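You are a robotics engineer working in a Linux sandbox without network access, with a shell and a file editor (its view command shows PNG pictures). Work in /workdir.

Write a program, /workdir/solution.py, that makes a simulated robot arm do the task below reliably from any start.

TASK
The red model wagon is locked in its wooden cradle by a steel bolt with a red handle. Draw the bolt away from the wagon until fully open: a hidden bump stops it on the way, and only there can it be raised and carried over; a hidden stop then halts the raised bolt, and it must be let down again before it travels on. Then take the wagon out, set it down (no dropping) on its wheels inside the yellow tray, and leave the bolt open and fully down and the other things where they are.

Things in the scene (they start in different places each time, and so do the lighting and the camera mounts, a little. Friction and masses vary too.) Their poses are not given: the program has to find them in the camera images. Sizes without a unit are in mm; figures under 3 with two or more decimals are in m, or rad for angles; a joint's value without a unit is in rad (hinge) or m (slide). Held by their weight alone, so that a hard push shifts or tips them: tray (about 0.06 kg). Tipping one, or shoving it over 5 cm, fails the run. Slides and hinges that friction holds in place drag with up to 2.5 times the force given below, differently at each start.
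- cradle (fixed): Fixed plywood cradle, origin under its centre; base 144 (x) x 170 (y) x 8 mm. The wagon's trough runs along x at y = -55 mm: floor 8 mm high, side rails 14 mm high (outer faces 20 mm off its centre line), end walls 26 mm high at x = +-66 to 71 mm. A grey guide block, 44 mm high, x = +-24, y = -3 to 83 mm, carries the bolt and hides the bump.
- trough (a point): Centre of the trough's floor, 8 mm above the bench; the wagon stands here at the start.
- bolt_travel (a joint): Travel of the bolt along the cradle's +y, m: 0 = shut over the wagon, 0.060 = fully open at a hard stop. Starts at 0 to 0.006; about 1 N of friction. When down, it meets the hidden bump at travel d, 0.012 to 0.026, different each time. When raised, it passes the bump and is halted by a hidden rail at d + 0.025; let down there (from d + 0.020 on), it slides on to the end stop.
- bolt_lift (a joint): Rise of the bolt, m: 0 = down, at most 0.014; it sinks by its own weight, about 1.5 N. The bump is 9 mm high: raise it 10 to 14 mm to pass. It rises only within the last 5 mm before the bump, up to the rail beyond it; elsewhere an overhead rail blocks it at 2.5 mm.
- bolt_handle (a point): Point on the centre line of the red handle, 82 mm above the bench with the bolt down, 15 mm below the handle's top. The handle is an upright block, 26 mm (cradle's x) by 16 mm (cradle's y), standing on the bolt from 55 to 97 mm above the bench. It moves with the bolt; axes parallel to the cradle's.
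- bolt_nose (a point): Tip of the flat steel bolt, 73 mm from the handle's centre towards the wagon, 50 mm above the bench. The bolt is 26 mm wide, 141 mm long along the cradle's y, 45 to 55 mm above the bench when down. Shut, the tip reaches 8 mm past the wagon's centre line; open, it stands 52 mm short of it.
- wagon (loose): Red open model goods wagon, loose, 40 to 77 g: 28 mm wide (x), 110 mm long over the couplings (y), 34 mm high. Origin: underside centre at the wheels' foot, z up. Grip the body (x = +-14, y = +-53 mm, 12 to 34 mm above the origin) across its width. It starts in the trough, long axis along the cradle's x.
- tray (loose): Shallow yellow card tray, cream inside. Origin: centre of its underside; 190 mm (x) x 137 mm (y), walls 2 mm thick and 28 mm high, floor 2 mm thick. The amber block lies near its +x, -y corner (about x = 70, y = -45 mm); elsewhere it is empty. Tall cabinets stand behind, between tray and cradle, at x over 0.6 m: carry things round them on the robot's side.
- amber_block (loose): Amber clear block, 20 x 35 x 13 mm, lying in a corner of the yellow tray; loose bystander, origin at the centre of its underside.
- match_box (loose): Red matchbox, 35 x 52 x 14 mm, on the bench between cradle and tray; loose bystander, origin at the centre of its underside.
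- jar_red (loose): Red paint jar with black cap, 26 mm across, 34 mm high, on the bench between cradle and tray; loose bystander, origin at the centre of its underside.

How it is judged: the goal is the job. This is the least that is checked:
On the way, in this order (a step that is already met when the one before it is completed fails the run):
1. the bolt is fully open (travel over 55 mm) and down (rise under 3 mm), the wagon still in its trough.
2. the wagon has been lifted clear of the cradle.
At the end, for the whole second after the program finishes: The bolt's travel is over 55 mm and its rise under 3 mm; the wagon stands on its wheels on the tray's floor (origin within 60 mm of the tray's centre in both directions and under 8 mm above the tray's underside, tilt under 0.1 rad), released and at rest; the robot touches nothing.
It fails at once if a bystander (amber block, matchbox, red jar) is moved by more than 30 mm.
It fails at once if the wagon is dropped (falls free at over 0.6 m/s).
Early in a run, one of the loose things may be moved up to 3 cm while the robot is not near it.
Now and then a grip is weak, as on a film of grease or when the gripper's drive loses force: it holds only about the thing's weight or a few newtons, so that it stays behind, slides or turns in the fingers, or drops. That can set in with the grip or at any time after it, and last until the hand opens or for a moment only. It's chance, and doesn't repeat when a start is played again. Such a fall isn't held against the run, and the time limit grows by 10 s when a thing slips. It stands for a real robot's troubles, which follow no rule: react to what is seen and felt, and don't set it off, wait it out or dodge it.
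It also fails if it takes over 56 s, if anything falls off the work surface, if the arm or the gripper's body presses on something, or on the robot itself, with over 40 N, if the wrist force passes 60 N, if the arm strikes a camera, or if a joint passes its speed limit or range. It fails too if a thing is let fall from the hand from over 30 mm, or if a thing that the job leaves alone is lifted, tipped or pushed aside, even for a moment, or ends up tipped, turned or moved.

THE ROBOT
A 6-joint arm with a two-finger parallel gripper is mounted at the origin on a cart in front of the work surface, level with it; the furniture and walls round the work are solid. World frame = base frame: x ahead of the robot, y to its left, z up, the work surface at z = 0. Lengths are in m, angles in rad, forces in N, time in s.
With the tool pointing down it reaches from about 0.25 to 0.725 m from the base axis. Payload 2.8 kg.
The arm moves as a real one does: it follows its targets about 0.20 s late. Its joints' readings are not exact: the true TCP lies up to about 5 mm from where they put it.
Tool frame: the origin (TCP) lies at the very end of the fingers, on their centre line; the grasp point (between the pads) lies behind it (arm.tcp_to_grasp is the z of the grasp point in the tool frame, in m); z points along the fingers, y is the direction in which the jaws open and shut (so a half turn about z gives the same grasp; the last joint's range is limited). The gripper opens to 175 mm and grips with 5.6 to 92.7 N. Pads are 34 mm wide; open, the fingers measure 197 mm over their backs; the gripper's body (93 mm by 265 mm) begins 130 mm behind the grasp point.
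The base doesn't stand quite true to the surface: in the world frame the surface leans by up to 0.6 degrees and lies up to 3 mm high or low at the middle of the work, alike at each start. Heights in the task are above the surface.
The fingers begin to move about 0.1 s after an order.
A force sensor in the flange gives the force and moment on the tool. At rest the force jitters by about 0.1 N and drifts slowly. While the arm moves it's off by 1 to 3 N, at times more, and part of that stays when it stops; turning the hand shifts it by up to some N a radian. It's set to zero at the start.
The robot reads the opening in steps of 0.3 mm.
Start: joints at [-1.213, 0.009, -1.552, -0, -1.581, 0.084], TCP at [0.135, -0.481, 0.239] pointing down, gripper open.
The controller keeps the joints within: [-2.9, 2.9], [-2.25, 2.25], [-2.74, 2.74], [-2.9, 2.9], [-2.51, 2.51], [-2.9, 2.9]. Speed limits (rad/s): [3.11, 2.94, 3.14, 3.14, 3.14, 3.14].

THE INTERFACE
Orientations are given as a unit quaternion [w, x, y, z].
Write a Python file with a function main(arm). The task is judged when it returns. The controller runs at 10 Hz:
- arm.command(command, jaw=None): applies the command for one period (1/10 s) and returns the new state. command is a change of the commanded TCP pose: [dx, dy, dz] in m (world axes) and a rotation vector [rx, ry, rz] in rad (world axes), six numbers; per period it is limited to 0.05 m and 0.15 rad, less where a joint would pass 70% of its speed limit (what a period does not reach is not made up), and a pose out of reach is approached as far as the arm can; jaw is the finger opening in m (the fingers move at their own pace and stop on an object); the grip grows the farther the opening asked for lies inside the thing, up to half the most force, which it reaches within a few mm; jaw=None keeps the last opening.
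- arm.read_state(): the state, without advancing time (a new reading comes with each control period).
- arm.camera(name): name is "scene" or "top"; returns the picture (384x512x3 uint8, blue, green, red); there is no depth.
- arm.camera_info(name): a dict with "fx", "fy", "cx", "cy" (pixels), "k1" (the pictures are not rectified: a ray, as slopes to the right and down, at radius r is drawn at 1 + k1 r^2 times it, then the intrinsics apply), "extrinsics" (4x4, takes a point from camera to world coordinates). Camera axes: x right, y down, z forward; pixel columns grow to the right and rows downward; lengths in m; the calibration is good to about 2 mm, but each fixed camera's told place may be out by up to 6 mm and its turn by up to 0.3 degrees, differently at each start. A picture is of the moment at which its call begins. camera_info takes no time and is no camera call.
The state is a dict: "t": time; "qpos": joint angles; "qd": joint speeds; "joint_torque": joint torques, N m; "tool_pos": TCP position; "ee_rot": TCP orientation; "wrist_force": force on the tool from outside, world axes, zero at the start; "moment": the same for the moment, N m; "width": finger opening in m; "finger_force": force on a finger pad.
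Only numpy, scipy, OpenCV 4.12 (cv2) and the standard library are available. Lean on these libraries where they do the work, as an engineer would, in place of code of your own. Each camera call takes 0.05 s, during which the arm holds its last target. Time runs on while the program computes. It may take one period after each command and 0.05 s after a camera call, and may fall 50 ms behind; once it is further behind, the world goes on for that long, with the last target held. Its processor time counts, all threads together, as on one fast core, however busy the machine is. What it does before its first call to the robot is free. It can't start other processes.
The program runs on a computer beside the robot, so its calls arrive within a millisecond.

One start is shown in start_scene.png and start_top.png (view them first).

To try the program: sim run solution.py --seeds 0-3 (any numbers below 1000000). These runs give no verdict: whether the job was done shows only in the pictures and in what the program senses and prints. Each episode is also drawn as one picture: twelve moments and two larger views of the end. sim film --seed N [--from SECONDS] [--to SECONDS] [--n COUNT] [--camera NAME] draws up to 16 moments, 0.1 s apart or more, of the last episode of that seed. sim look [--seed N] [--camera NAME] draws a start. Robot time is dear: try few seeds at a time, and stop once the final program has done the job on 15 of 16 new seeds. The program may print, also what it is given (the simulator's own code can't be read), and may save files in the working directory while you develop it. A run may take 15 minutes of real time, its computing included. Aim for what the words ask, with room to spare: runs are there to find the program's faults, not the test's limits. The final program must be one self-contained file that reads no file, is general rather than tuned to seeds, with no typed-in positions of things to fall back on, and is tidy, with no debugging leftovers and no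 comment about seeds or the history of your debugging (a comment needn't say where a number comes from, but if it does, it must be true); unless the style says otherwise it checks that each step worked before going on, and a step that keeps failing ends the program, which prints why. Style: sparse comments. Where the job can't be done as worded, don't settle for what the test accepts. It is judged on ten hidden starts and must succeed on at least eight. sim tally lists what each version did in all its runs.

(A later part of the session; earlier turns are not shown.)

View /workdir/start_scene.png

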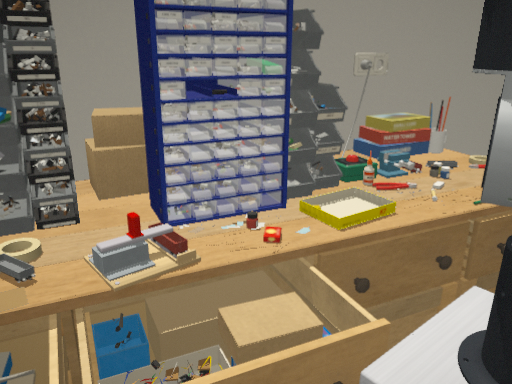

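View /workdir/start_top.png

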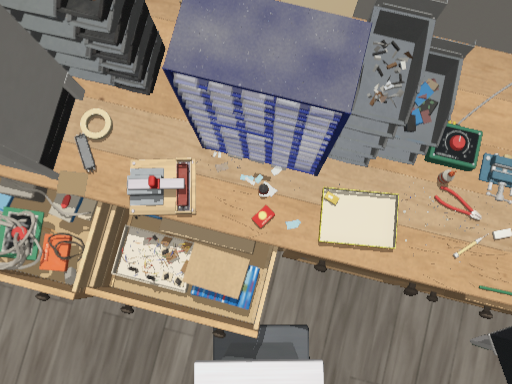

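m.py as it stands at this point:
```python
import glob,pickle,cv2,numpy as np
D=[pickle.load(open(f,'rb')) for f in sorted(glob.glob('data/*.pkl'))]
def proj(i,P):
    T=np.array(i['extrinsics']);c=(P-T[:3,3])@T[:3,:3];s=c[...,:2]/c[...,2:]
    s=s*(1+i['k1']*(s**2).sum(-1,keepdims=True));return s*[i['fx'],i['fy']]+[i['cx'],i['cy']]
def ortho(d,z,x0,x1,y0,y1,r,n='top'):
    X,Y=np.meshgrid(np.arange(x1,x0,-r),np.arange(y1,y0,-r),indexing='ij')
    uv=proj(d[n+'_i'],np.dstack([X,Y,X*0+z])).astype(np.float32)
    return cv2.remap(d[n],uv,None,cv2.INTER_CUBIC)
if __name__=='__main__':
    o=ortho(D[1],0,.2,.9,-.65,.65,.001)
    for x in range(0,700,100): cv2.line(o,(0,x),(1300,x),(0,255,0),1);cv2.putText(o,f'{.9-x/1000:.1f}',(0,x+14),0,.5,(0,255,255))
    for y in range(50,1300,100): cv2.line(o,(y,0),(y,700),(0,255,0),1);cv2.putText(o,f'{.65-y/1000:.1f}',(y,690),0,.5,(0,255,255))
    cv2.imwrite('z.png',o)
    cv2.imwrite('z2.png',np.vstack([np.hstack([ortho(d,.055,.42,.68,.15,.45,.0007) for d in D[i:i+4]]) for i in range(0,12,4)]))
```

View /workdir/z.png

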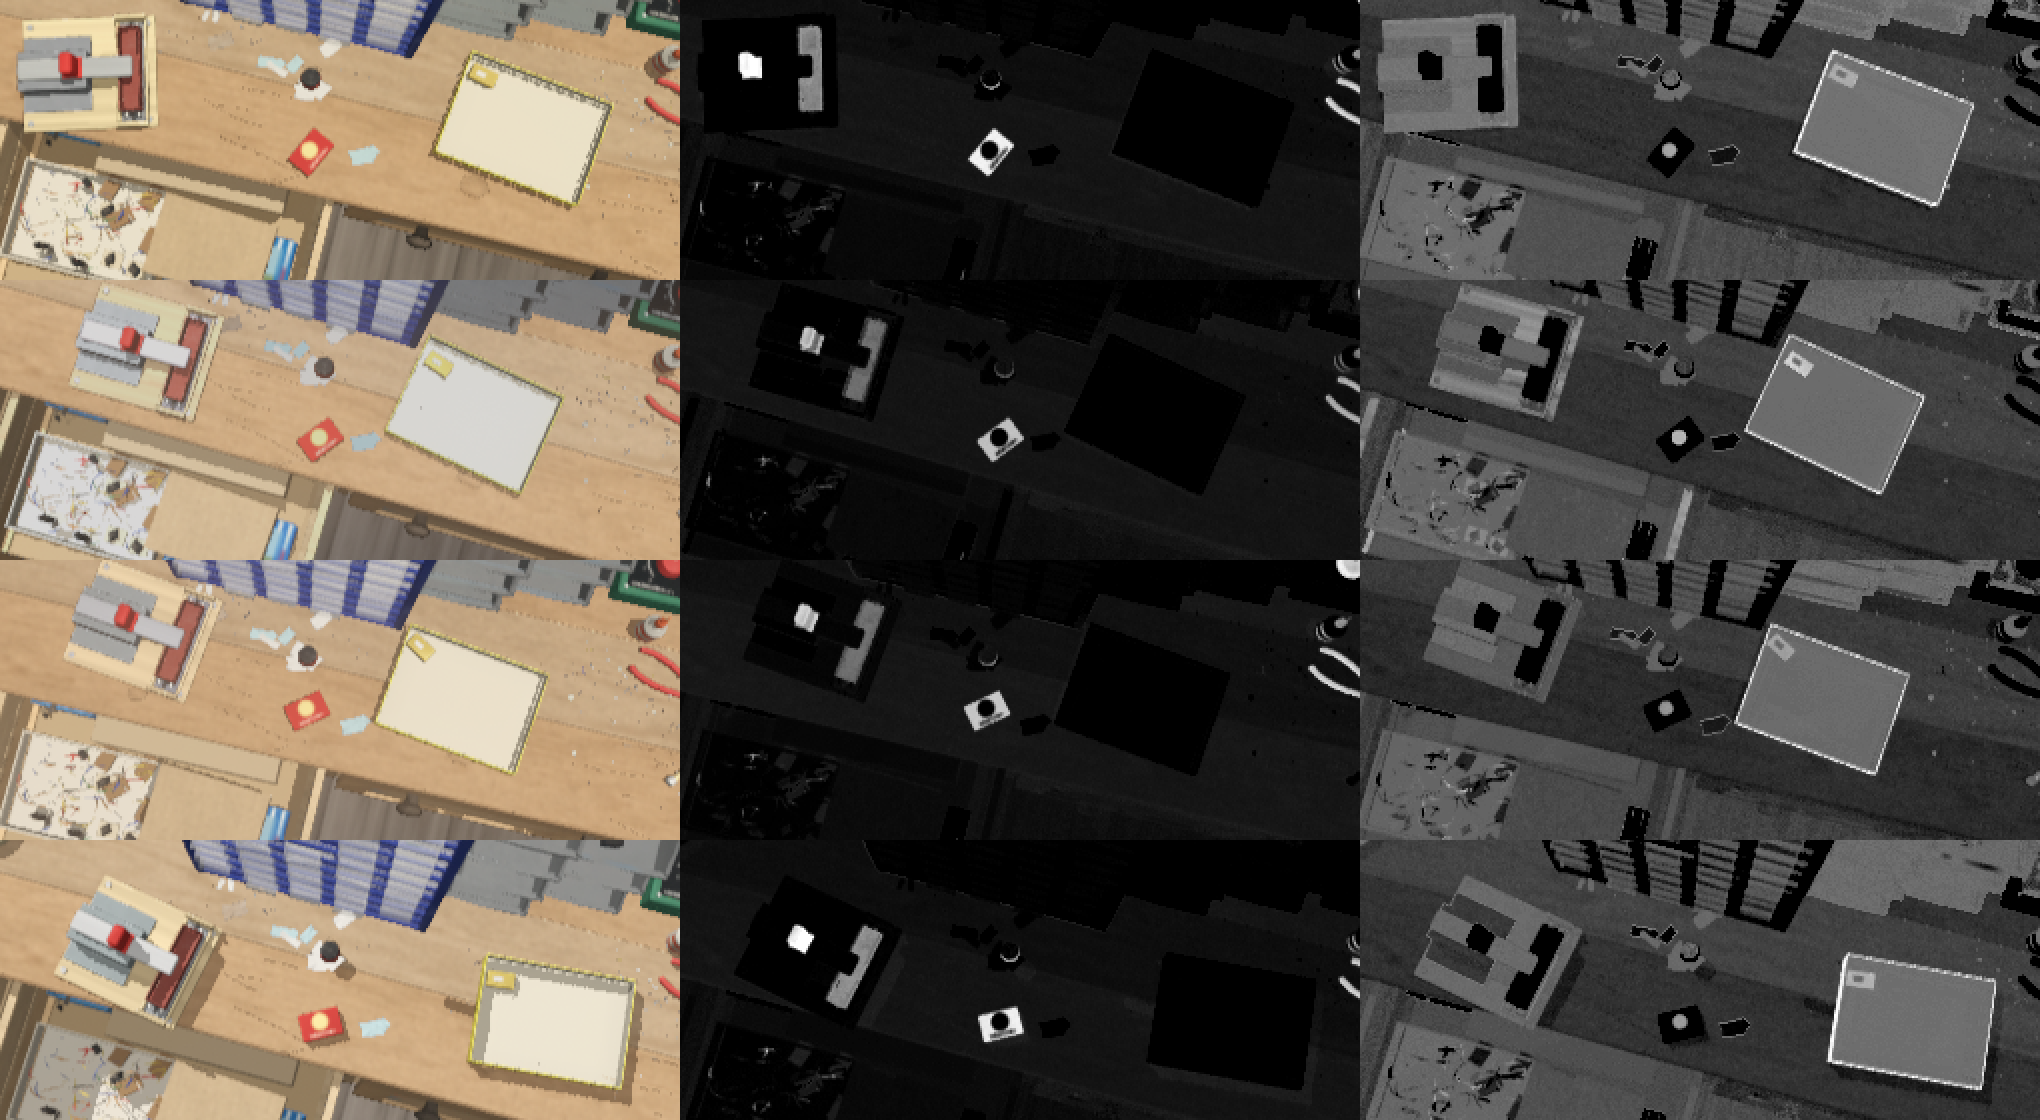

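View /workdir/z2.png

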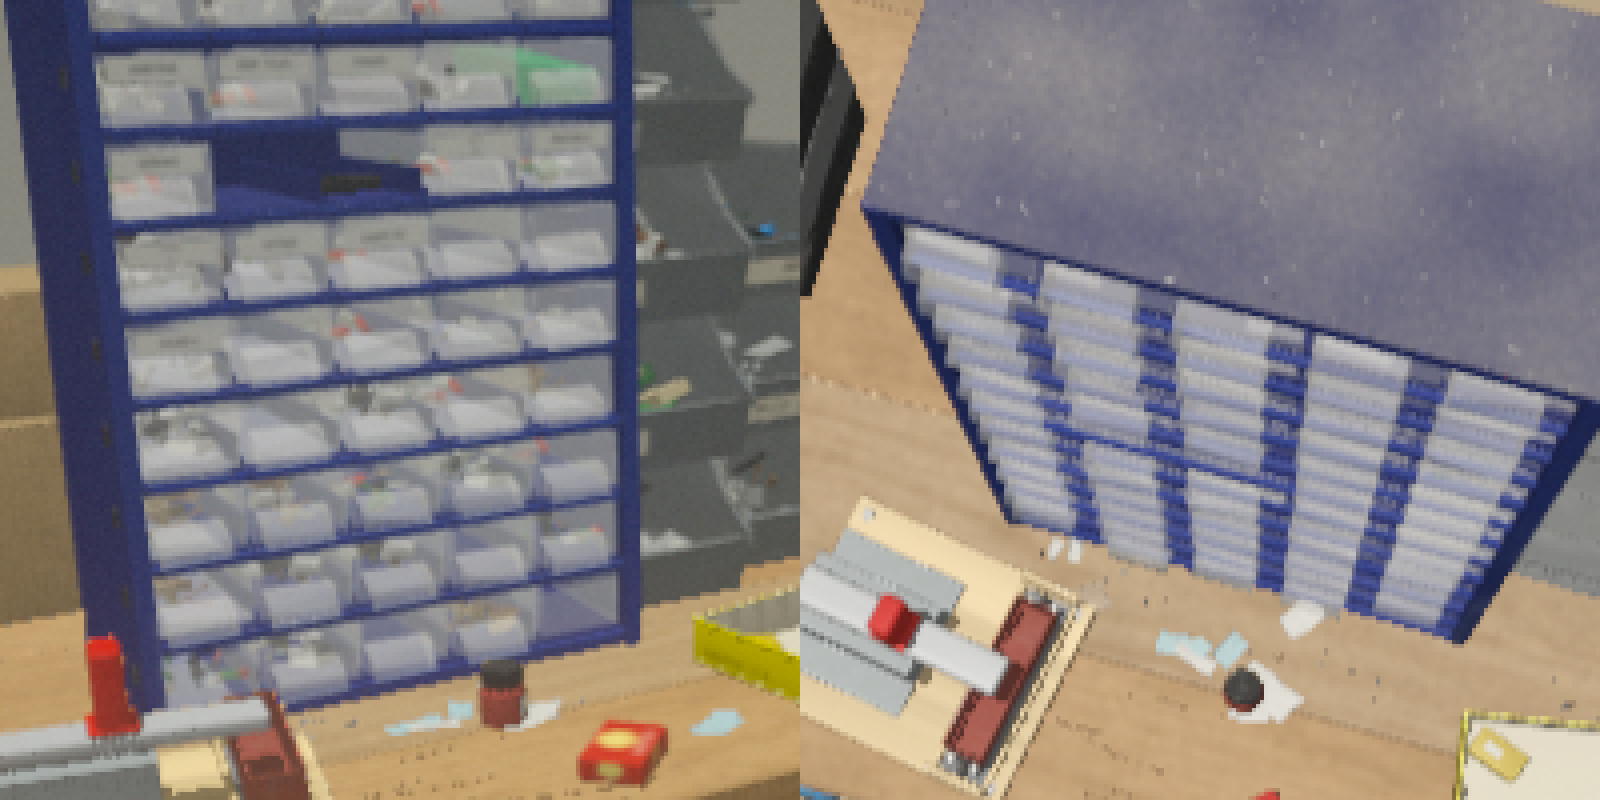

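```bash
cd /workdir; cat > per.py <<'E'
import cv2
import numpy as np
from scipy.ndimage import map_coordinates
from scipy.optimize import minimize
from scipy.spatial.transform import Rotation

UP = np.array([0.0, 0.0, 1.0])


class Failure(Exception):
    pass


def axes(yaw):
    c, s = np.cos(yaw), np.sin(yaw)
    return np.array([c, s, 0.0]), np.array([-s, c, 0.0])


def placed(points, x, y, yaw):
    return np.asarray(points) @ np.array([*axes(yaw), UP]) + [x, y, 0.0]


def box(half_x, half_y, z0, z1):
    return np.array([[x, y, z] for x in (-half_x, half_x) for y in (-half_y, half_y) for z in (z0, z1)])


def outline(half_x, y0, y1, z, step=0.003):
    """Points along a level rectangle, and its outward normals there."""
    corners = np.array([[-half_x, y0, z], [half_x, y0, z], [half_x, y1, z], [-half_x, y1, z]])
    points, normals = [], []
    for a, b in zip(corners, np.roll(corners, -1, axis=0)):
        length = np.linalg.norm(b - a)
        side = np.linspace(a, b, int(length / step) + 2)[1:-1]
        points.append(side)
        normals.append(np.tile(np.cross(b - a, UP) / length, (len(side), 1)))
    return np.vstack(points), np.vstack(normals)


def climb(score, start, steps):
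    start, steps = np.array(start, float), np.array(steps, float)
    simplex = np.vstack([np.zeros(len(start)), np.eye(len(start))])
    best = minimize(lambda u: -score(*(start + u * steps)), simplex[0], method="Nelder-Mead",
                    options=dict(initial_simplex=simplex, xatol=0.03, fatol=np.inf, maxfev=200))
    return start + best.x * steps, -best.fun


class View:
    """One picture with its calibration and its red and yellow channels."""

    def __init__(self, arm, name):
        self.image = arm.camera(name).astype(np.float32) + 1
        info = arm.camera_info(name)
        pose = np.array(info["extrinsics"])
        self.rot, self.pos, self.k1 = pose[:3, :3], pose[:3, 3], info["k1"]
        self.focal, self.centre = np.array([info["fx"], info["fy"]]), np.array([info["cx"], info["cy"]])
        b, g, r = cv2.split(self.image)
        self.red = (r - g - 0.5 * np.maximum(g - b, 0)) / (r + g)
        self.yellow = (np.minimum(r, g) - b - 2 * np.abs(r - g)) / (r + g)

    def project(self, points):
        cam = (points - self.pos) @ self.rot
        slope = cam[..., :2] / cam[..., 2:]
        return slope * (1 + self.k1 * (slope ** 2).sum(-1, keepdims=True)) * self.focal + self.centre

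    def unproject(self, pixels, z):
        slope = (np.asarray(pixels, float) - self.centre) / self.focal
        slope = slope / (1 + self.k1 * (slope ** 2).sum(-1, keepdims=True))
        ray = np.concatenate([slope, np.ones_like(slope[..., :1])], -1) @ self.rot.T
        return self.pos + ray * (z - self.pos[2]) / ray[..., 2:]

    def sample(self, channel, points):
        return pick(channel, self.project(points))


def pick(channel, pixels):
    return map_coordinates(channel, [pixels[..., 1], pixels[..., 0]], order=1, mode="nearest")


def blobs(mask, least):
    count, labels, stats, _ = cv2.connectedComponentsWithStats(mask.astype(np.uint8))
    found = []
    for i in range(1, count):
        x, y, w, h, area = stats[i]
        if area >= least:
            found.append(np.argwhere(labels[y:y + h, x:x + w] == i)[:, ::-1] + [x, y])
    return found


def silhouette_contrast(view, channel, corners):
    """Mean step of the channel across the outline of a convex body."""
    hull = cv2.convexHull(view.project(corners).astype(np.float32))[:, 0]
    edge = np.roll(hull, -1, axis=0) - hull
    length = np.linalg.norm(edge, axis=1) + 1e-6
    outward = (edge[:, ::-1] * [1, -1] / length[:, None])[:, None]
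    pixels = hull[:, None] + edge[:, None] * np.linspace(0.03, 0.97, 24)[:, None]
    step = sum(pick(channel, pixels - d * outward) - pick(channel, pixels + d * outward) for d in (0.6, 1.4))
    return step.mean(1) @ length / (2 * length.sum())


def find_bolt(top, scene):
    """The handle's x, y and the cradle's yaw."""
    side_on = np.array([b.mean(0) for b in blobs(scene.red > 0.3, 60)]).reshape(-1, 2)
    yaws = np.radians(np.arange(0, 360, 3))
    wagon = [[x, y, 0.04] for x in (-0.045, -0.025, 0.025, 0.045) for y in (-0.075, -0.068, -0.061)]
    steel = [[x, y, 0.055] for x in (-0.008, 0.008) for y in (-0.065, -0.045, -0.03, 0.03, 0.055)]
    is_red = np.clip(top.red / 0.2, 0, 1)
    guesses = []
    for blob in blobs(top.red > 0.25, 40):
        p = top.unproject(blob.mean(0), 0.076)
        if len(blob) < 250 and np.any(np.linalg.norm(side_on - scene.project(p), axis=1) < 16):
            fit = [top.sample(is_red, placed(wagon, *p[:2], a)).mean()
                   - top.sample(is_red, placed(steel, *p[:2], a)).mean() for a in yaws]
            guesses.append((max(fit), p[0], p[1], yaws[np.argmax(fit)]))
    if not guesses or max(guesses)[0] < 0.5:
        raise Failure("cannot see the bolt's handle next to the wagon")
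    _, x, y, yaw = max(guesses)

    colour = [np.log(c) for c in cv2.split(top.image)]
    hues = [top.red, top.yellow, colour[0] - colour[2], 0.3 * colour[1]]
    bolt, base = outline(0.013, -0.073, 0.068, 0.053), outline(0.072, -0.095, 0.075, 0.006)
    handle = np.vstack([box(0.013, 0.008, 0.055, 0.095), box(0.013, 0.013, 0.055, 0.057)])

    def edges(shape, x, y, yaw):
        points, normals = shape
        pixels = top.project(placed([points - 0.002 * normals, points + 0.002 * normals], x, y, yaw))
        steps = np.array([np.subtract(*pick(hue, pixels)) for hue in hues])
        return np.sqrt(np.linalg.norm(steps, axis=0)).mean()

    def score(x, y, yaw, travel):
        origin = np.array([x, y]) - travel * axes(yaw)[1][:2]
        return (edges(bolt, x, y, yaw) + edges(base, *origin, yaw)
                + silhouette_contrast(top, is_red, placed(handle, x, y, yaw)) / 4)

    yaw = max(yaw + np.radians(np.arange(-12, 13)), key=lambda a: score(x, y, a, 0.003))
    (x, y, yaw, travel), s = climb(score, [x, y, yaw, 0.003], [0.002, 0.002, 0.02, 0.002])
    global dbg
    dbg=(travel,s,np.degrees(climb(lambda *a:edges(bolt,*a),[x,y,yaw],[.001,.001,.01])[0][2]-yaw),np.degrees(climb(lambda *a:edges(base,*a),[x,y,yaw],[.001,.001,.01])[0][2]-yaw))
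    return x, y, (yaw + np.pi) % (2 * np.pi) - np.pi


def fit_wagon(view, x, y, yaw, floor):
    """Refines a wagon pose whose yaw is that of its long axis."""
    body = box(0.053, 0.014, floor + 0.012, floor + 0.034)
    is_red = np.clip(view.red / 0.2, 0, 1)
    return climb(lambda *p: silhouette_contrast(view, is_red, placed(body, *p)), [x, y, yaw], [0.004, 0.004, 0.03])


def find_tray(top, scene):
    """The tray's x, y and the yaw of its short axis."""
    rim, normals = outline(0.0675, -0.094, 0.094, 0.027)

    def ridge(channel, x, y, yaw):
        on, inside, outside = top.sample(channel, placed([rim, rim - 0.006 * normals, rim + 0.006 * normals], x, y, yaw))
        return np.clip(on - np.maximum(inside, outside), -0.05, 0.2).mean()

    guesses = []
    for blob in blobs(cv2.dilate((top.yellow - cv2.medianBlur(top.yellow, 5) > 0.06).view(np.uint8), np.ones((3, 3))), 300):
        (x, y), size, angle = cv2.minAreaRect(top.unproject(blob, 0.027)[:, :2].astype(np.float32))
        if abs(min(size) - 0.142) < 0.03 and abs(max(size) - 0.195) < 0.03:
            guesses.append((x, y, np.radians(angle + (90 if size[0] > size[1] else 0))))
    fits = [climb(lambda *p: ridge(top.yellow, *p), g, [0.002, 0.002, 0.02]) for g in guesses]
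    (x, y, yaw), s = max(fits, key=lambda f: f[1])
    return x, y, (yaw + np.pi / 2) % np.pi - np.pi / 2, s
E
cat > t.py <<'E'
from m import D
import per,time
from per import *
class A:
    def __init__(s,d):s.d=d
    def camera(s,n):return s.d[n]
    def camera_info(s,n):return s.d[n+'_i']
np.set_printoptions(precision=4,suppress=True,linewidth=200)
ims=[]
if __name__=='__main__':
  for d in D:
    t=time.time();top,sc=View(A(d),'top'),View(A(d),'scene')
    x,y,a=find_bolt(top,sc);t1=time.time();tr=find_tray(top,sc);t2=time.time()
    ex,ey=axes(a);w=np.array([x,y,0])-.068*ey
    W,s=fit_wagon(top,*w[:2],a,.008);W2,s2=fit_wagon(sc,*w[:2],a,.008)
    rel=lambda W:np.array([(W[:2]-[x,y])@ex[:2]*1e3,(W[:2]-[x,y])@ey[:2]*1e3,np.degrees(W[2]-a)]).round(1)
    # cabinet
    b,g,r=cv2.split(top.image);B=max(blobs((b>1.5*r)&(b>1.4*g),50),key=len);P=top.unproject(B,0)
    n=axes(np.radians(-15))[0];cab=np.percentile(P@n,.1)
    cl=lambda x,y,a:cab-(placed(box(.0465,.1325,0,0),x,y,a)@n).max()
    print(np.array([x,y,np.degrees(a)]),np.array(per.dbg),rel(W),round(s,2),rel(W2),round(s2,2),np.array([*tr[:2],np.degrees(tr[2]),tr[3]]),np.array([cab,cl(*W),cl(*tr[:3])]),round(t1-t,2),round(t2-t1,2))
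    k=5;im=cv2.resize(d['top'],None,fx=k,fy=k,interpolation=cv2.INTER_CUBIC)
    for pts in (placed(outline(.013,-.073,.068,.055)[0],x,y,a),placed(outline(.072,-.095-per.dbg[0],.075-per.dbg[0],.008)[0],x,y,a),placed(outline(.053,-.014,.014,.042)[0],*W),placed(outline(.0675,-.094,.094,.027)[0],*tr[:3])):
        for p in top.project(pts):cv2.circle(im,tuple(((p+.5)*k).astype(int)),1,(255,0,0),-1)
    c=lambda p:im[int(p[1]*k)-200:int(p[1]*k)+200,int(p[0]*k)-230:int(p[0]*k)+230]
    ims.append(np.hstack([c(top.project(np.array([x,y,0]))),c(top.project(np.array([*tr[:2],0])))]))
  cv2.imwrite('z.png',np.vstack([np.hstack([ims[i],ims[j]]) for i,j in((0,2),(6,7),(10,11))]))
E
python3 t.py
```

View /workdir/z.png

```text
[0.5942 0.2746 1.0546] [ 0.0016  1.1477 -0.793   0.3445] [ -0.  -67.3   0.3] 0.73 [  5.5 -74.6  -0.4] 0.6 [  0.5114  -0.2849 -22.2121   0.114 ] [ 0.6257  0.0223 -0.0047] 0.18 0.02
[  0.6155   0.2006 -25.6814] [ 0.0041  1.1034 -1.2604  0.8877] [ -0.4 -69.4  -0.4] 0.7 [  0.1 -71.    8. ] 0.28 [ 0.4886 -0.2419 -5.6874  0.0986] [0.6355 0.0349 0.0336] 0.26 0.01
Traceback (most recent call last):
  File "/workdir/t.py", line 13, in <module>
    x,y,a=find_bolt(top,sc);t1=time.time();tr=find_tray(top,sc);t2=time.time()
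                                              ~~~~~~~~~^^^^^^^^
  File "/workdir/per.py", line 162, in find_tray
    (x, y, yaw), s = max(fits, key=lambda f: f[1])
                     ~~~^^^^^^^^^^^^^^^^^^^^^^^^^^
ValueError: max() iterable argument is empty
```

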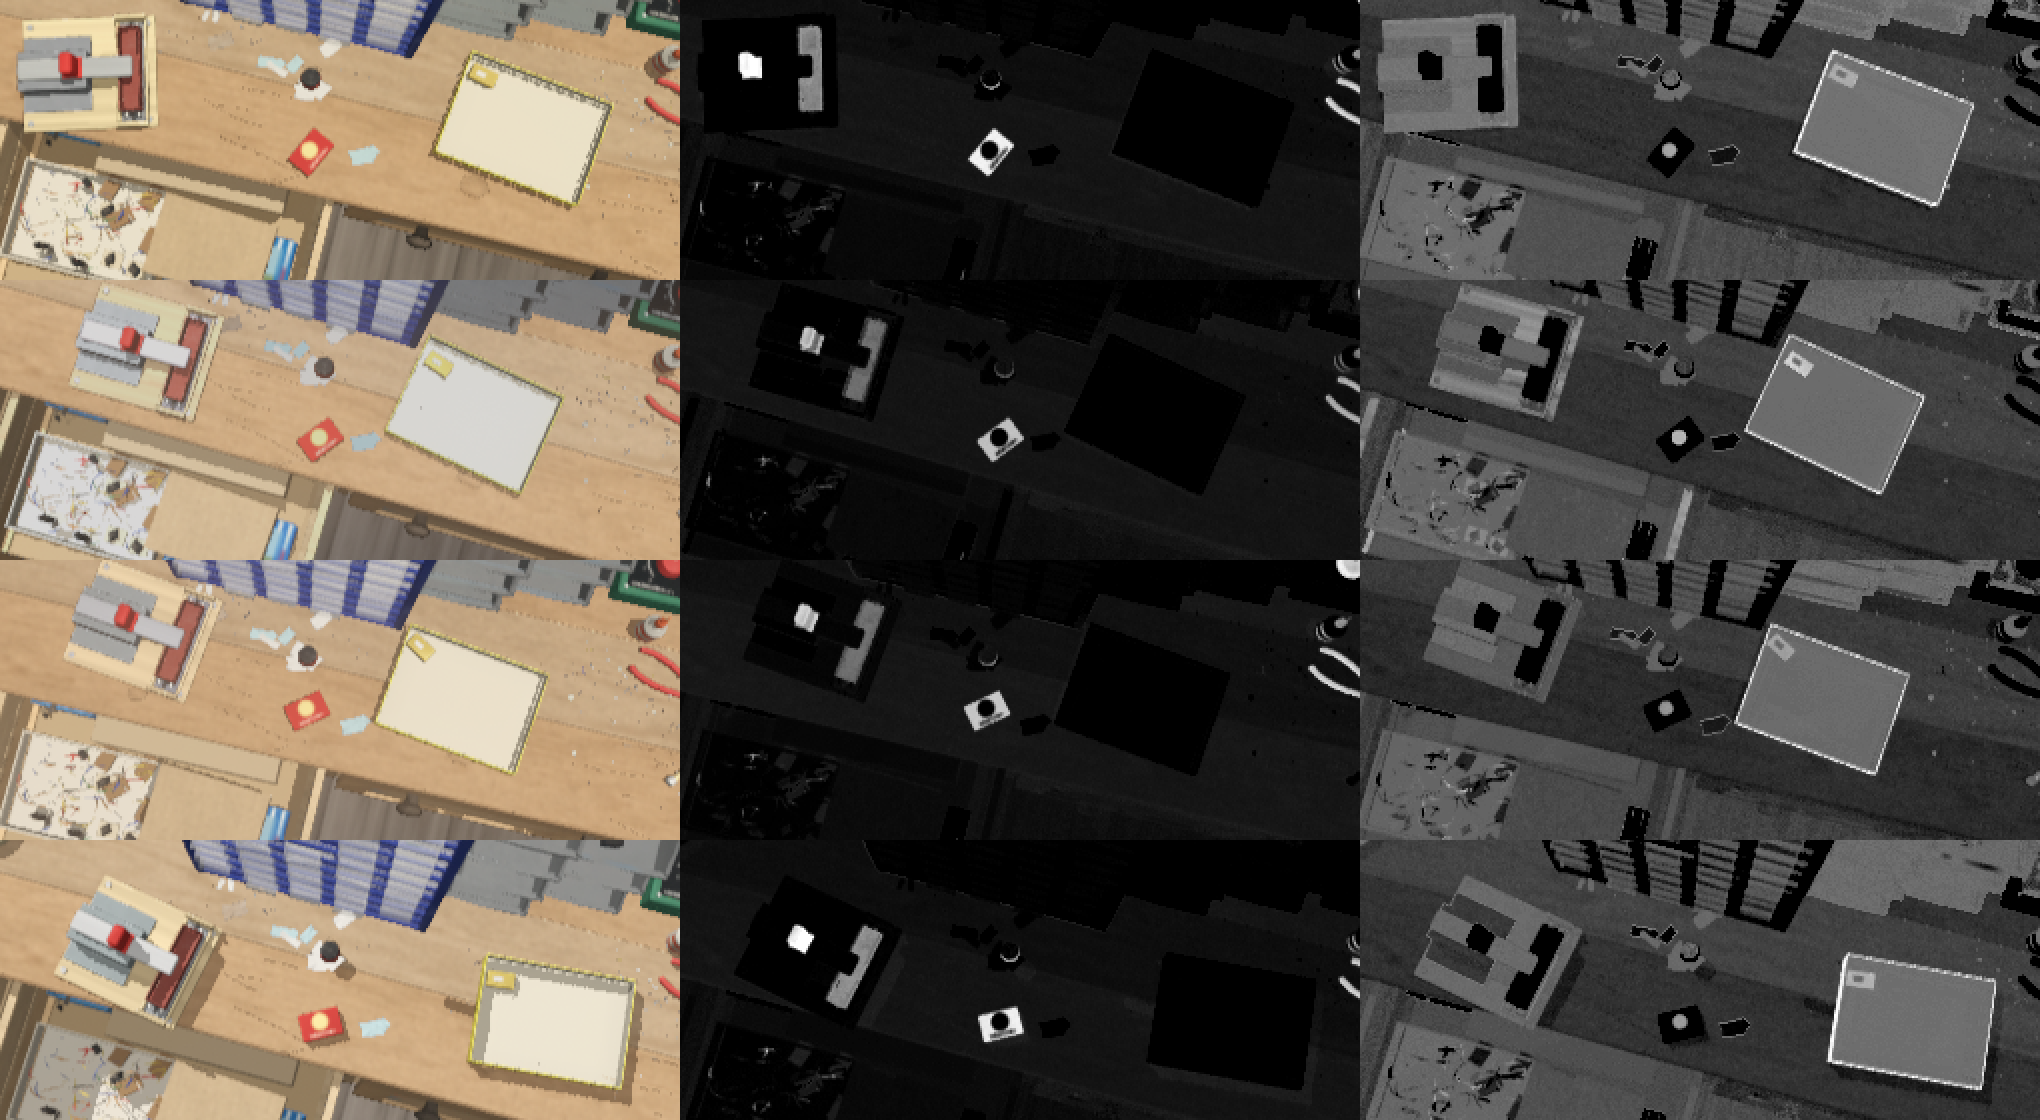

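```bash
cd /workdir; python3 - <<'E'
s=open('per.py').read()
s=s[:s.index('def find_tray')]+'''def search(view, channel, z, inside, outside):
    """The pose within reach where the channel is highest at the inside points and lowest at the outside ones."""
    cell, half = 0.005, 24
    grid = np.stack(np.meshgrid(np.arange(0.2, 0.85, cell), np.arange(-0.65, 0.65, cell), [z], indexing="ij"), -1)[:, :, 0]
    plan = cv2.remap(cv2.GaussianBlur(channel, (0, 0), 1.0), view.project(grid).astype(np.float32), None, cv2.INTER_LINEAR)
    guesses = []
    for yaw in np.radians(np.arange(-90, 90, 4)):
        kernel = np.zeros((2 * half + 1, 2 * half + 1), np.float32)
        for points, sign in ((inside, 1), (outside, -1)):
            cells = np.rint(placed(points, 0, 0, yaw)[:, :2] / cell).astype(int) + half
            np.add.at(kernel, tuple(cells.T), sign / len(cells))
        _, best, _, (j, i) = cv2.minMaxLoc(cv2.filter2D(plan, -1, kernel))
        guesses.append((best, *grid[i, j, :2], yaw))
    return max(guesses)[1:]


def find_tray(top):
    """The tray's x, y and the yaw of its short axis."""
    rim, normals = outline(0.0675, -0.094, 0.094, 0.027)
    beside = np.vstack([rim - 0.008 * normals, rim + 0.008 * normals])
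    line = np.clip(cv2.morphologyEx(np.maximum(top.yellow, 0), cv2.MORPH_TOPHAT, np.ones((5, 5))), 0, 0.2)
    smooth = cv2.GaussianBlur(line, (0, 0), 0.7)
    (x, y, yaw), fit = climb(lambda *p: top.sample(smooth, placed(rim, *p)).mean(),
                             search(top, line, 0.027, rim, beside), [0.002, 0.002, 0.02])
    return x, y, yaw, fit
'''
open('per.py','w').write(s)
E
sed -i 's/find_tray(top,sc)/find_tray(top)/' t.py; OMP_NUM_THREADS=1 python3 t.py
```

View /workdir/z.png

```text
[0.5942 0.2746 1.0546] [ 0.0016  1.1477 -0.793   0.3445] [ -0.  -67.3   0.3] 0.73 [  5.5 -74.6  -0.4] 0.6 [  0.5115  -0.2849 -22.246    0.0856] [ 0.6257  0.0223 -0.0049] 0.08 0.53
[  0.6155   0.2006 -25.6814] [ 0.0041  1.1034 -1.2604  0.8877] [ -0.4 -69.4  -0.4] 0.7 [  0.1 -71.    8. ] 0.28 [ 0.4886 -0.2419 -5.6912  0.0765] [0.6355 0.0349 0.0335] 0.18 0.52
[  0.598    0.2034 -23.3823] [ 0.0019  1.1458 -1.0612  0.297 ] [ -0.6 -67.5   0.1] 0.67 [-12.5 -68.3  -0.1] 0.71 [ 0.5159 -0.2774 -3.0676  0.0849] [ 0.6377  0.0581 -0.0053] 0.08 0.52
[ 0.5809  0.1914 -9.0393] [ 0.0018  1.0641 -1.5114  0.6032] [  0.6 -67.7  -0.2] 0.72 [  8.4 -63.8  -0.4] 0.64 [  0.5082  -0.2465 -18.7578   0.0784] [0.6342 0.0555 0.0245] 0.08 0.51
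[  0.5794   0.2206 -20.2004] [ 0.0013  1.1859 -1.391   0.5035] [  0.3 -66.6   0.2] 0.7 [ 13.3 -64.8  -0.2] 0.68 [  0.5141  -0.2679 -20.0191   0.1005] [0.6309 0.0763 0.0071] 0.11 0.52
[  0.6182   0.2226 -23.9019] [ 0.0015  1.2184 -1.2564  0.5387] [ -0.  -67.    0.1] 0.66 [ 13.2 -65.7  -0.2] 0.64 [ 0.5091 -0.2091 -3.5285  0.0992] [0.6256 0.0304 0.0078] 0.08 0.52
[  0.6025   0.2027 -15.1301] [-0.0004  1.0373 -0.9811  0.6437] [  0.7 -65.    0.2] 0.5 [ -8.7 -64.4   0.3] 0.29 [  0.525   -0.2331 -24.0678   0.0671] [0.6956 0.1188 0.0613] 0.08 0.53
[ 0.6231  0.201  -4.0894] [-0.0003  1.2127 -0.2867  0.3637] [ -0.3 -65.1   0.4] 0.69 [ -5.3 -69.6  -0.1] 0.58 [  0.5237  -0.2094 -17.9927   0.0875] [0.6393 0.0058 0.0258] 0.08 0.52
[ 0.5906  0.2686 -3.546 ] [ 0.0005  1.2362 -0.4406  0.2025] [  0.1 -66.3  -0. ] 0.68 [ -4.8 -69.6   0.2] 0.3 [  0.4909  -0.2342 -19.5211   0.0948] [0.6325 0.0464 0.0408] 0.07 0.52
[  0.6091   0.2616 -19.382 ] [ 0.0005  1.2115 -1.214   0.6147] [  0.4 -66.6   0.3] 0.7 [ -2.6 -69.3  -1.3] 0.57 [ 0.5047 -0.2686 -2.3768  0.0896] [0.6348 0.0632 0.0034] 0.07 0.52
[  0.6241   0.1952 -21.9339] [ 0.0023  1.0235 -0.9109  0.4866] [ -0.4 -67.2   0.2] 0.6 [ 11.5 -71.4  -0.7] 0.57 [  0.5141  -0.2275 -22.087    0.0712] [0.6318 0.0264 0.0138] 0.08 0.54
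[  0.5793   0.2214 -25.0572] [ 0.0034  1.1631 -0.6415  0.4135] [  0.1 -68.5  -0.1] 0.69 [  8.4 -66.3   0.1] 0.75 [ 0.4874 -0.3134 -9.9692  0.0876] [0.6249 0.0654 0.015 ] 0.08 0.51
```

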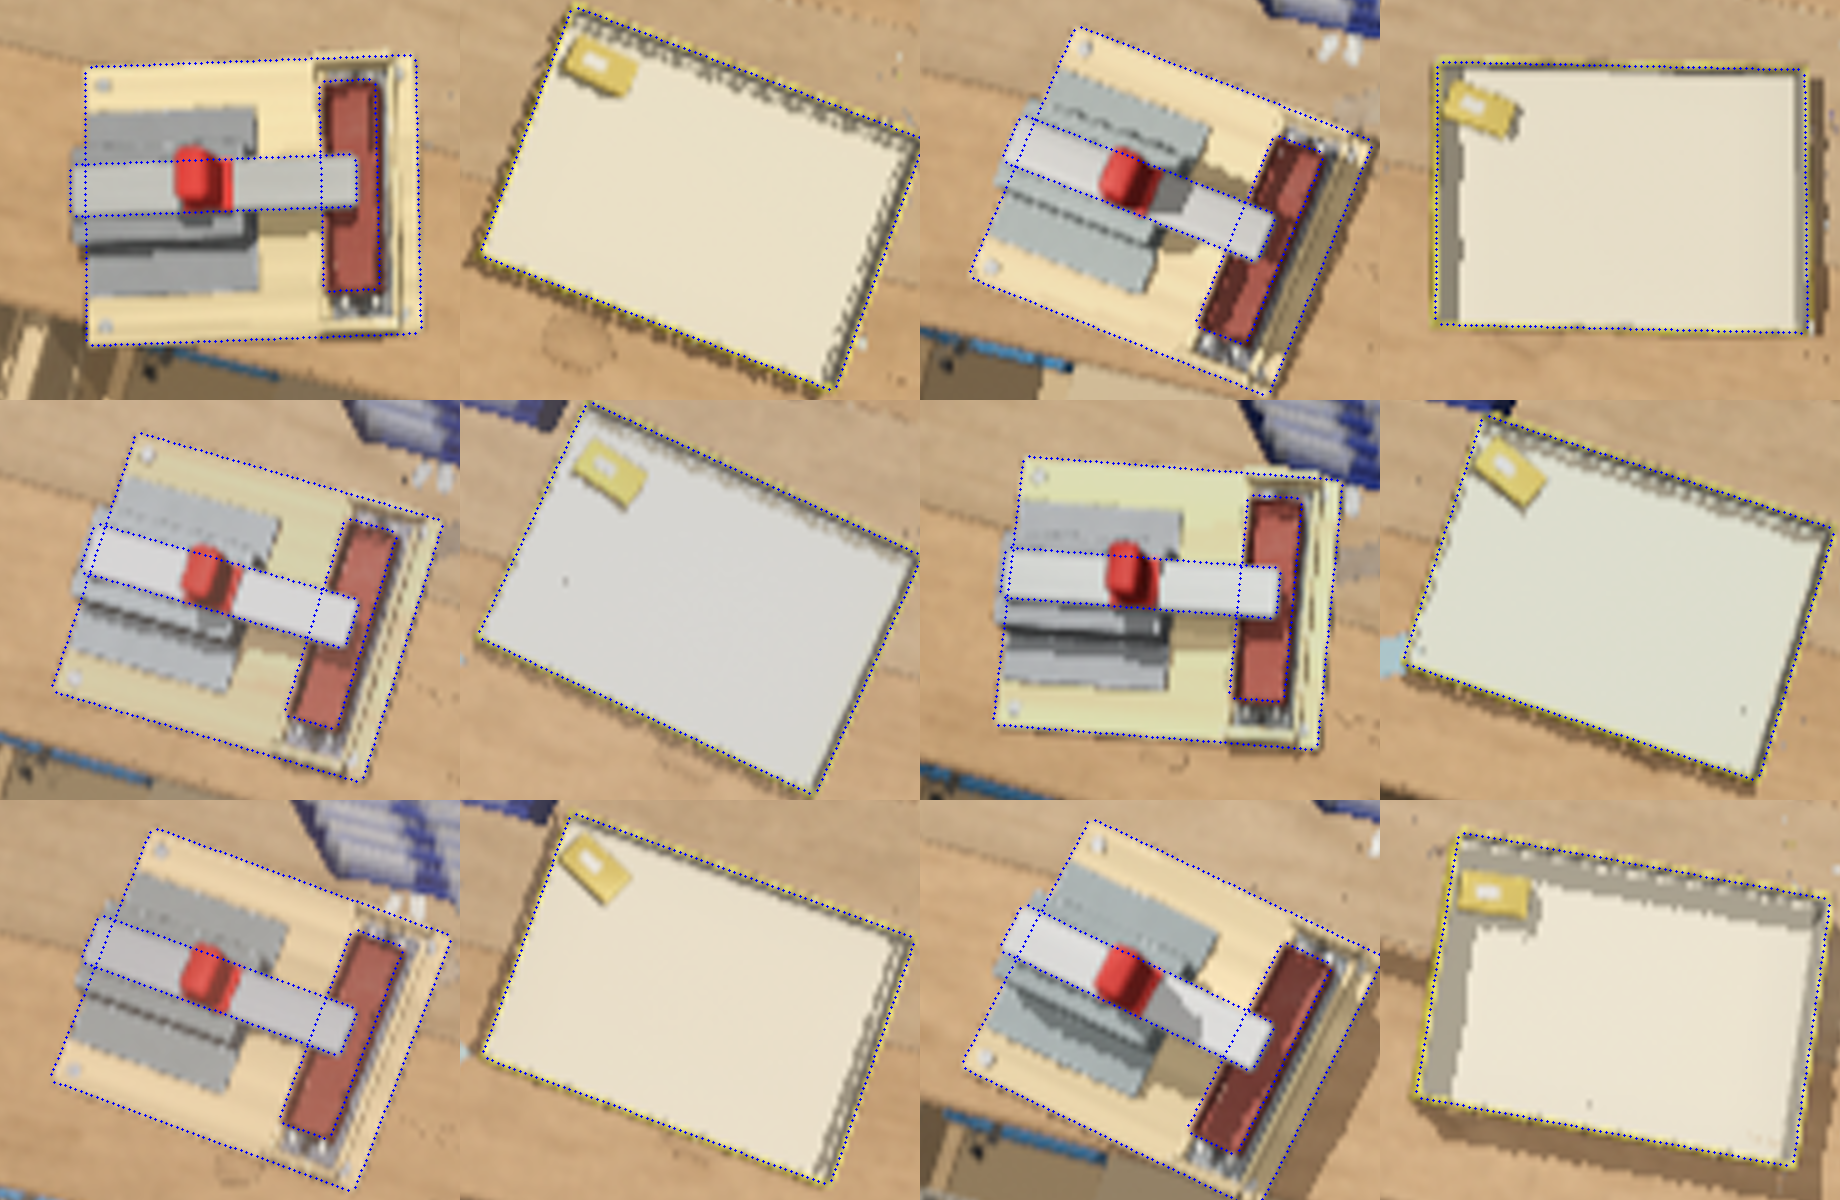

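```bash
cd /workdir; cat > exp_tail.py <<'E'

LEAN = np.radians(15)
def grasp_rot(yaw, lean=LEAN):
    ex, ey = axes(yaw)
    return Rotation.from_rotvec(-lean * ey) * Rotation.from_matrix(np.array([ex, -ey, -UP]).T)

class Hand:
    def __init__(self, arm):
        self.arm = arm
        self.state = arm.read_state()
        self.target = np.array(self.state["tool_pos"])
        self.rot = Rotation.from_quat(np.roll(self.state["ee_rot"], -1))
        self.bias = np.zeros(3); self.log=None
    @property
    def pos(self): return np.array(self.state["tool_pos"])
    @property
    def force(self): return self.state["wrist_force"] - self.bias
    def step(self, shift=np.zeros(3), turn=np.zeros(3), jaw=None):
        self.target = self.target + shift
        self.rot = Rotation.from_rotvec(turn) * self.rot
        self.state = self.arm.command(np.r_[shift, turn], jaw)
        if self.log: self.log()
    def wait(self, n, jaw=None):
        for _ in range(n): self.step(jaw=jaw)
    def move(self, goal, rot=None, speed=0.3, jaw=None):
        shift = goal - self.target
        turn = np.zeros(3) if rot is None else (rot * self.rot.inv()).as_rotvec()
        n = int(10 * max(np.linalg.norm(shift) / speed, np.linalg.norm(turn) / 0.7)) + 2
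        for share in np.diff(0.5 - 0.5 * np.cos(np.linspace(0, np.pi, n + 1))):
            self.step(share * shift, share * turn, jaw)

def main(arm):
    np.set_printoptions(precision=1,suppress=True,linewidth=200)
    top,scene=View(arm,'top'),View(arm,'scene')
    x,y,yaw=find_bolt(top,scene); ex,ey=axes(yaw); B=np.array([ex,ey,UP]); H=np.array([x,y,0])
    h=Hand(arm)
    h.move(H+.13*UP-.01*ex,grasp_rot(yaw),jaw=.05,speed=.28)
    h.log=lambda:print(f"{h.state['t']:.1f}",B@(h.target-H)*1e3,B@(h.pos-H)*1e3,B@h.force,f"{h.state['width']*1e3:.1f} {h.state['finger_force']:.1f}",B@h.state['moment']*100)
    h.move(H+.073*UP,speed=.08); h.wait(5); h.bias=h.state['wrist_force']
    cv2.imwrite('/workdir/e_top.png',arm.camera('top'));cv2.imwrite('/workdir/e_scene.png',arm.camera('scene'))
    print('close')
    for w in np.arange(.036,.012,-.0015):
        f=h.force@ey
        h.step(ey*np.sign(f)*min(max(abs(f)-3,0)*.0002,.002),jaw=w)
    h.wait(3)
    def push(d,n,lim):
        print('push',d)
        f0=h.force
        for i in range(n):
            h.step(d*.0008)
            if -(h.force-f0)@d>lim:break
        h.wait(5)
    push(ey,40,10)
    h.move(h.target-.004*ey);h.wait(3)
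    push(UP,20,10)
    push(ey,40,10)
E
cat per.py exp_tail.py > exp.py; sim run exp.py --seeds 1; ls pics
```

```text
seed 1: ran (13.32 s, 0.22 s of it while the program computed)
  peaks (forces smoothed over 0.04 s; joint_speed as a share of its limit): {'wrist_N': 24.98, 'joint_speed': 0.39}
  printed:
    3.7 [ -9.7   0.  128.3] [-13.3  -4.1 131.3] [0.7 5.  0.6] 50.0 0.0 [ 6.3 46.5 10.2]
    3.8 [ -8.8   0.  123.3] [-11.3  -1.9 130.1] [0.8 5.  0.7] 50.0 0.0 [ 3.2 49.3 10.2]
    3.9 [ -7.5   0.  115.7] [ -9.7  -0.9 127.7] [-0.2  4.7  1. ] 50.0 0.0 [ 0.3 53.2  7.9]
    4.0 [ -5.9   0.  106.4] [ -7.3   0.6 124.1] [0.4 5.  1.7] 50.0 0.0 [ 2.9 45.2  8.3]
    4.1 [-4.1  0.  96.6] [ -6.1   1.4 116.6] [1.  4.4 1.9] 50.0 0.0 [ 1.4 48.   8.7]
    4.2 [-2.5  0.  87.2] [ -5.7   1.8 106.5] [0.2 4.5 0.8] 50.0 0.0 [ 2.7 53.5  8.8]
    4.3 [-1.2  0.  79.7] [-4.4  1.3 96.6] [0.9 4.5 0.7] 50.0 0.0 [ 1.7 50.3  8. ]
    4.4 [-0.3  0.  74.7] [-2.9  0.6 87.8] [0.7 4.2 0.8] 50.0 0.0 [ 1.1 51.6  7.4]
    4.5 [ 0.  0. 73.] [-1.6  0.  80.9] [1.  4.7 0.6] 50.0 0.0 [ 1.1 50.1  8.3]
    4.6 [ 0.  0. 73.] [-0.8 -0.3 76.7] [0.5 4.5 0.7] 50.0 0.0 [ 1.4 50.3  8.2]
    4.7 [ 0.  0. 73.] [-0.3 -0.3 74.9] [0.5 4.8 0.7] 50.0 0.0 [ 1.6 50.2  9. ]
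    4.8 [ 0.  0. 73.] [ 0.1 -0.2 74.4] [0.6 5.  1. ] 50.0 0.0 [ 1.4 49.8  8. ]
    4.9 [ 0.  0. 73.] [ 0.2 -0.2 74.2] [0.6 4.7 1.1] 50.0 0.0 [ 2.8 49.   8.2]
    5.0 [ 0.  0. 73.] [ 0.2 -0.2 74. ] [0.5 4.6 1.3] 50.0 0.0 [ 1.1 50.2  8.4]
    close
    5.2 [ 0.  0. 73.] [ 0.1 -0.3 73.7] [0.  0.2 0.1] 50.0 0.0 [ 1.7 49.6  8.1]
    5.3 [ 0.  0. 73.] [ 0.1 -0.3 73.7] [0.1 0.2 0.3] 39.1 0.0 [ 0.8 49.4  8.8]
    5.4 [ 0.  0. 73.] [ 0.1 -0.3 73.7] [0.2 0.2 0. ] 34.9 0.0 [ 1.7 48.8  8.8]
    5.5 [ 0.  0. 73.] [ 0.1 -0.3 73.6] [ 0.1 -0.   0.3] 33.2 0.0 [-0.5 49.3  8. ]
    5.6 [ 0.  0. 73.] [ 0.1 -0.6 73.6] [-0.3 -1.1  0.5] 31.7 0.7 [-32.2  50.5  -3. ]
    5.7 [ 0.  0. 73.] [ 0.2 -0.7 73.6] [-0.4 -1.1  0.7] 30.2 0.7 [-32.8  50.2  -2.1]
    5.8 [ 0.  0. 73.] [ 0.2 -0.7 73.6] [-0.4 -1.3  0.9] 28.7 0.7 [-33.2  49.   -3.2]
    5.9 [ 0.  0. 73.] [ 0.2 -0.7 73.6] [-0.5 -1.5  1. ] 27.2 0.7 [-34.8  47.1  -2.5]
    6.0 [ 0.  0. 73.] [ 0.2 -0.7 73.6] [-0.4 -1.2  1.2] 25.8 0.7 [-34.6  44.7  -3.2]
    6.1 [ 0.  0. 73.] [ 0.2 -0.7 73.6] [-0.5 -1.2  1.4] 24.3 0.7 [-34.4  43.7  -3.3]
    6.2 [ 0.  0. 73.] [ 0.2 -0.7 73.6] [-0.5 -1.2  1.4] 22.8 0.7 [-34.6  43.2  -3.7]
    6.3 [ 0.  0. 73.] [ 0.2 -0.7 73.6] [-0.6 -1.3  1.2] 21.3 0.7 [-34.5  43.6  -2.3]
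    6.4 [ 0.  0. 73.] [ 0.2 -0.7 73.6] [-0.5 -1.3  1.4] 19.8 0.7 [-34.6  43.   -2.4]
    6.5 [ 0.  0. 73.] [ 0.2 -0.7 73.6] [-0.6 -1.3  1.4] 18.4 0.7 [-33.5  42.   -3.3]
    6.6 [ 0.  0. 73.] [ 0.2 -0.7 73.6] [-0.5 -1.3  1.4] 16.9 0.7 [-33.4  42.8  -2.9]
    6.7 [ 0.  0. 73.] [ 0.2 -0.6 73.6] [-0.9  0.9  1. ] 16.0 37.8 [43.9 61.4  8.3]
    6.8 [ 0.  0. 73.] [ 0.2 -0.6 73.6] [-1.2  0.8  0.9] 16.0 46.3 [37.5 72.1  6.3]
    6.9 [ 0.  0. 73.] [ 0.2 -0.6 73.6] [-1.3  0.9  0.9] 16.0 46.3 [36.8 71.5  5.2]
    7.0 [ 0.  0. 73.] [ 0.2 -0.6 73.6] [-1.1  0.9  1.1] 16.0 46.3 [36.8 72.6  6.1]
    push [-0.  1.  0.]
    7.1 [-0.   0.8 73. ] [ 0.2 -0.6 73.6] [-1.4  0.9  1. ] 16.0 46.3 [37.7 72.4  6.7]
    7.2 [-0.   1.6 73. ] [ 0.2 -0.6 73.6] [-1.6  1.4  5.7] 16.0 46.3 [43.3 50.4  9.2]
    7.3 [-0.   2.4 73. ] [ 0.3 -0.6 73.5] [-2.4  1.1 11.2] 16.0 46.3 [42.7 32.  10.9]
    7.4 [-0.   3.2 73. ] [ 0.4 -0.5 73.5] [-4.7  0.2 12.1] 16.0 46.3 [16.3 92.8  5.7]
    7.5 [-0.  4. 73.] [ 0.6 -0.4 73.5] [-8.1 -1.6 15.3] 16.0 46.3 [-48.  178.7 -10.9]
    7.6 [-0.   4.8 73. ] [ 0.7  0.4 73.5] [-9.2 -1.4 15.6] 16.0 46.3 [-47.7 212.1  -9.7]
    7.7 [-0.   5.6 73. ] [ 0.7  1.3 73.5] [-8.4 -1.4 15.7] 16.0 46.3 [-45.4 207.1  -9.2]
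    7.8 [-0.   6.4 73. ] [ 0.7  2.  73.5] [-8.7 -1.7 16.3] 16.0 46.3 [-47.7 207.3 -10.2]
    7.9 [-0.   7.2 73. ] [ 0.7  2.8 73.5] [-8.9 -1.9 15.8] 16.0 46.3 [-47.2 209.3 -10.8]
    8.0 [-0.  8. 73.] [ 0.7  3.6 73.5] [-8.5 -1.8 16.1] 16.0 46.3 [-47.6 210.1 -10.8]
    8.1 [-0.   8.8 73. ] [ 0.7  4.4 73.5] [-8.8 -1.7 16.2] 16.0 46.3 [-47.9 211.  -10.9]
    8.2 [-0.   9.6 73. ] [ 0.7  5.2 73.5] [-8.7 -1.4 15.6] 16.0 46.3 [-47.3 211.9 -10. ]
    8.3 [-0.  10.4 73. ] [ 0.7  6.  73.5] [-9.1 -1.9 16. ] 16.0 46.3 [-47.6 213.1 -10.6]
    8.4 [-0.  11.2 73. ] [ 0.7  6.8 73.5] [-9.  -1.7 16.3] 16.0 46.3 [-47.7 213.3 -10.7]
    8.5 [-0. 12. 73.] [ 0.7  7.6 73.5] [-9.4 -3.4 16.5] 16.0 46.3 [-97.8 210.4 -24. ]
    8.6 [-0.  12.8 73. ] [ 0.7  7.6 73.5] [-8.9 -5.  16.8] 16.0 46.3 [-141.3  200.9  -35.5]
    8.7 [-0.  13.6 73. ] [ 0.7  7.7 73.5] [-8.9 -7.  17.3] 16.0 46.3 [-199.1  194.6  -51. ]
    8.8 [-0.  14.4 73. ] [ 0.7  7.8 73.5] [-8.9 -9.1 18.1] 16.0 46.3 [-257.3  187.1  -65.6]
    8.9 [-0.  14.4 73. ] [ 0.7  7.9 73.4] [ -9.  -10.7  18.6] 16.0 46.3 [-311.4  180.4  -79.6]
    9.0 [-0.  14.4 73. ] [ 0.7  7.9 73.4] [ -8.8 -11.6  19. ] 16.0 46.3 [-334.6  179.5  -85.2]
    9.1 [-0.  14.4 73. ] [ 0.7  8.  73.4] [ -8.8 -12.   19.1] 16.0 46.3 [-342.9  180.   -86.6]
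    9.2 [-0.  14.4 73. ] [ 0.7  8.  73.4] [ -8.8 -12.   19.1] 16.0 46.3 [-345.2  180.   -86.4]
    9.3 [-0.  14.4 73. ] [ 0.7  8.  73.4] [ -9.  -11.9  19. ] 16.0 46.3 [-345.8  180.2  -86.7]
    9.4 [-0.  12.4 73. ] [ 0.7  8.  73.4] [ -8.8 -12.   19.1] 16.0 46.3 [-345.6  180.7  -86. ]
    9.5 [-0.  10.4 73. ] [ 0.7  8.  73.4] [ -8.9 -12.   19.1] 16.0 46.3 [-345.5  179.1  -86.1]
    9.6 [-0.  10.4 73. ] [ 0.7  8.  73.4] [ -8.4 -11.5  19.3] 16.0 46.3 [-335.9  169.6  -90.2]
    9.7 [-0.  10.4 73. ] [ 0.7  7.9 73.4] [-7.6 -7.4 19.6] 16.0 46.3 [-212.9  148.4  -61. ]
    9.8 [-0.  10.4 73. ] [ 0.6  7.9 73.4] [-6.7 -5.6 18.5] 16.0 46.3 [-161.3  117.9  -47.7]
    push [0. 0. 1.]
    9.9 [-0.  10.4 73.8] [ 0.6  7.8 73.4] [-6.7 -5.7 17.6] 16.0 46.3 [-157.9  116.3  -47.3]
    10.0 [-0.  10.4 74.6] [ 0.5  7.8 73.4] [-6.3 -5.5 14.5] 16.0 46.3 [-156.   126.8  -47.4]
    10.1 [-0.  10.4 75.4] [ 0.5  7.8 73.5] [-5.8 -6.  10.9] 16.0 46.3 [-159.1  141.7  -50.1]
    10.2 [-0.  10.4 76.2] [ 0.5  7.8 73.5] [-5.1 -6.2  7.1] 16.0 46.3 [-164.6  156.9  -51.3]
    10.3 [-0.  10.4 76.2] [ 0.5  7.8 73.6] [-4.3 -6.5  4.2] 16.0 46.3 [-163.   152.1  -52. ]
    10.4 [-0.  10.4 76.2] [ 0.4  7.8 73.6] [-3.4 -5.5  2.5] 16.0 46.3 [-144.4  135.8  -46.2]
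    10.5 [-0.  10.4 76.2] [ 0.4  7.8 73.6] [-3.  -5.6  2.3] 16.0 46.3 [-137.6  127.   -44.8]
    10.6 [-0.  10.4 76.2] [ 0.4  7.8 73.6] [-2.7 -5.2  1.9] 16.0 46.3 [-135.9  122.6  -43.9]
    10.7 [-0.  10.4 76.2] [ 0.4  7.8 73.6] [-2.9 -5.4  1.8] 16.0 46.3 [-134.9  121.3  -43.6]
    push [-0.  1.  0.]
    10.8 [-0.  11.2 76.2] [ 0.4  7.8 73.6] [-2.8 -5.3  1.8] 16.0 46.3 [-134.8  121.9  -43.7]
    10.9 [-0.  12.  76.2] [ 0.4  7.8 73.6] [-2.8 -5.4  1.7] 16.0 46.3 [-135.3  121.9  -44.1]
    11.0 [-0.  12.8 76.2] [ 0.4  7.8 73.6] [-2.4 -4.8  2. ] 16.0 46.3 [-119.4  110.   -39.5]
    11.1 [-0.  13.6 76.2] [ 0.4  7.7 73.6] [-2.3 -4.7  2.1] 16.0 46.3 [-113.   105.1  -35.1]
    11.2 [-0.  14.4 76.2] [ 0.3  7.7 73.7] [-1.5 -4.4 -2.6] 16.0 46.3 [-101.   112.9  -29.1]
    11.3 [-0.  15.2 76.2] [ 0.2  7.9 74.2] [  0.9 -10.3  -3.9] 16.0 46.3 [-278.6   49.4  -70.5]
    11.4 [-0.  16.  76.2] [ 0.2  8.  74.3] [  2.  -14.1  -2.7] 16.0 46.3 [-386.1    1.4  -93.4]
    11.5 [-0.  16.8 76.2] [ 0.2  8.1 74.3] [  1.9 -16.   -1.9] 16.0 46.3 [-437.2    1.7 -103.9]
    11.6 [-0.  16.8 76.2] [ 0.2  8.1 74.3] [  1.5 -17.6  -1.4] 16.0 46.3 [-490.7   -2.5 -115.4]
    11.7 [-0.  16.8 76.2] [ 0.2  8.2 74.3] [  1.5 -18.7  -0.8] 16.0 46.3 [-516.    -3.2 -122.2]
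    11.8 [-0.  16.8 76.2] [ 0.2  8.2 74.3] [  1.4 -19.   -0.8] 16.0 46.3 [-523.2   -1.7 -122.7]
    11.9 [-0.  16.8 76.2] [ 0.2  8.2 74.3] [  1.2 -18.9  -0.8] 16.0 46.3 [-525.4   -1.5 -123.4]
    12.0 [-0.  16.8 76.2] [ 0.2  8.2 74.3] [  1.4 -19.   -0.7] 16.0 46.3 [-526.5   -1.7 -123. ]
seed 1 drawn, picture: /workdir/pics/film_13_1.png
1 run
film_13_1.png
look_1.png
```

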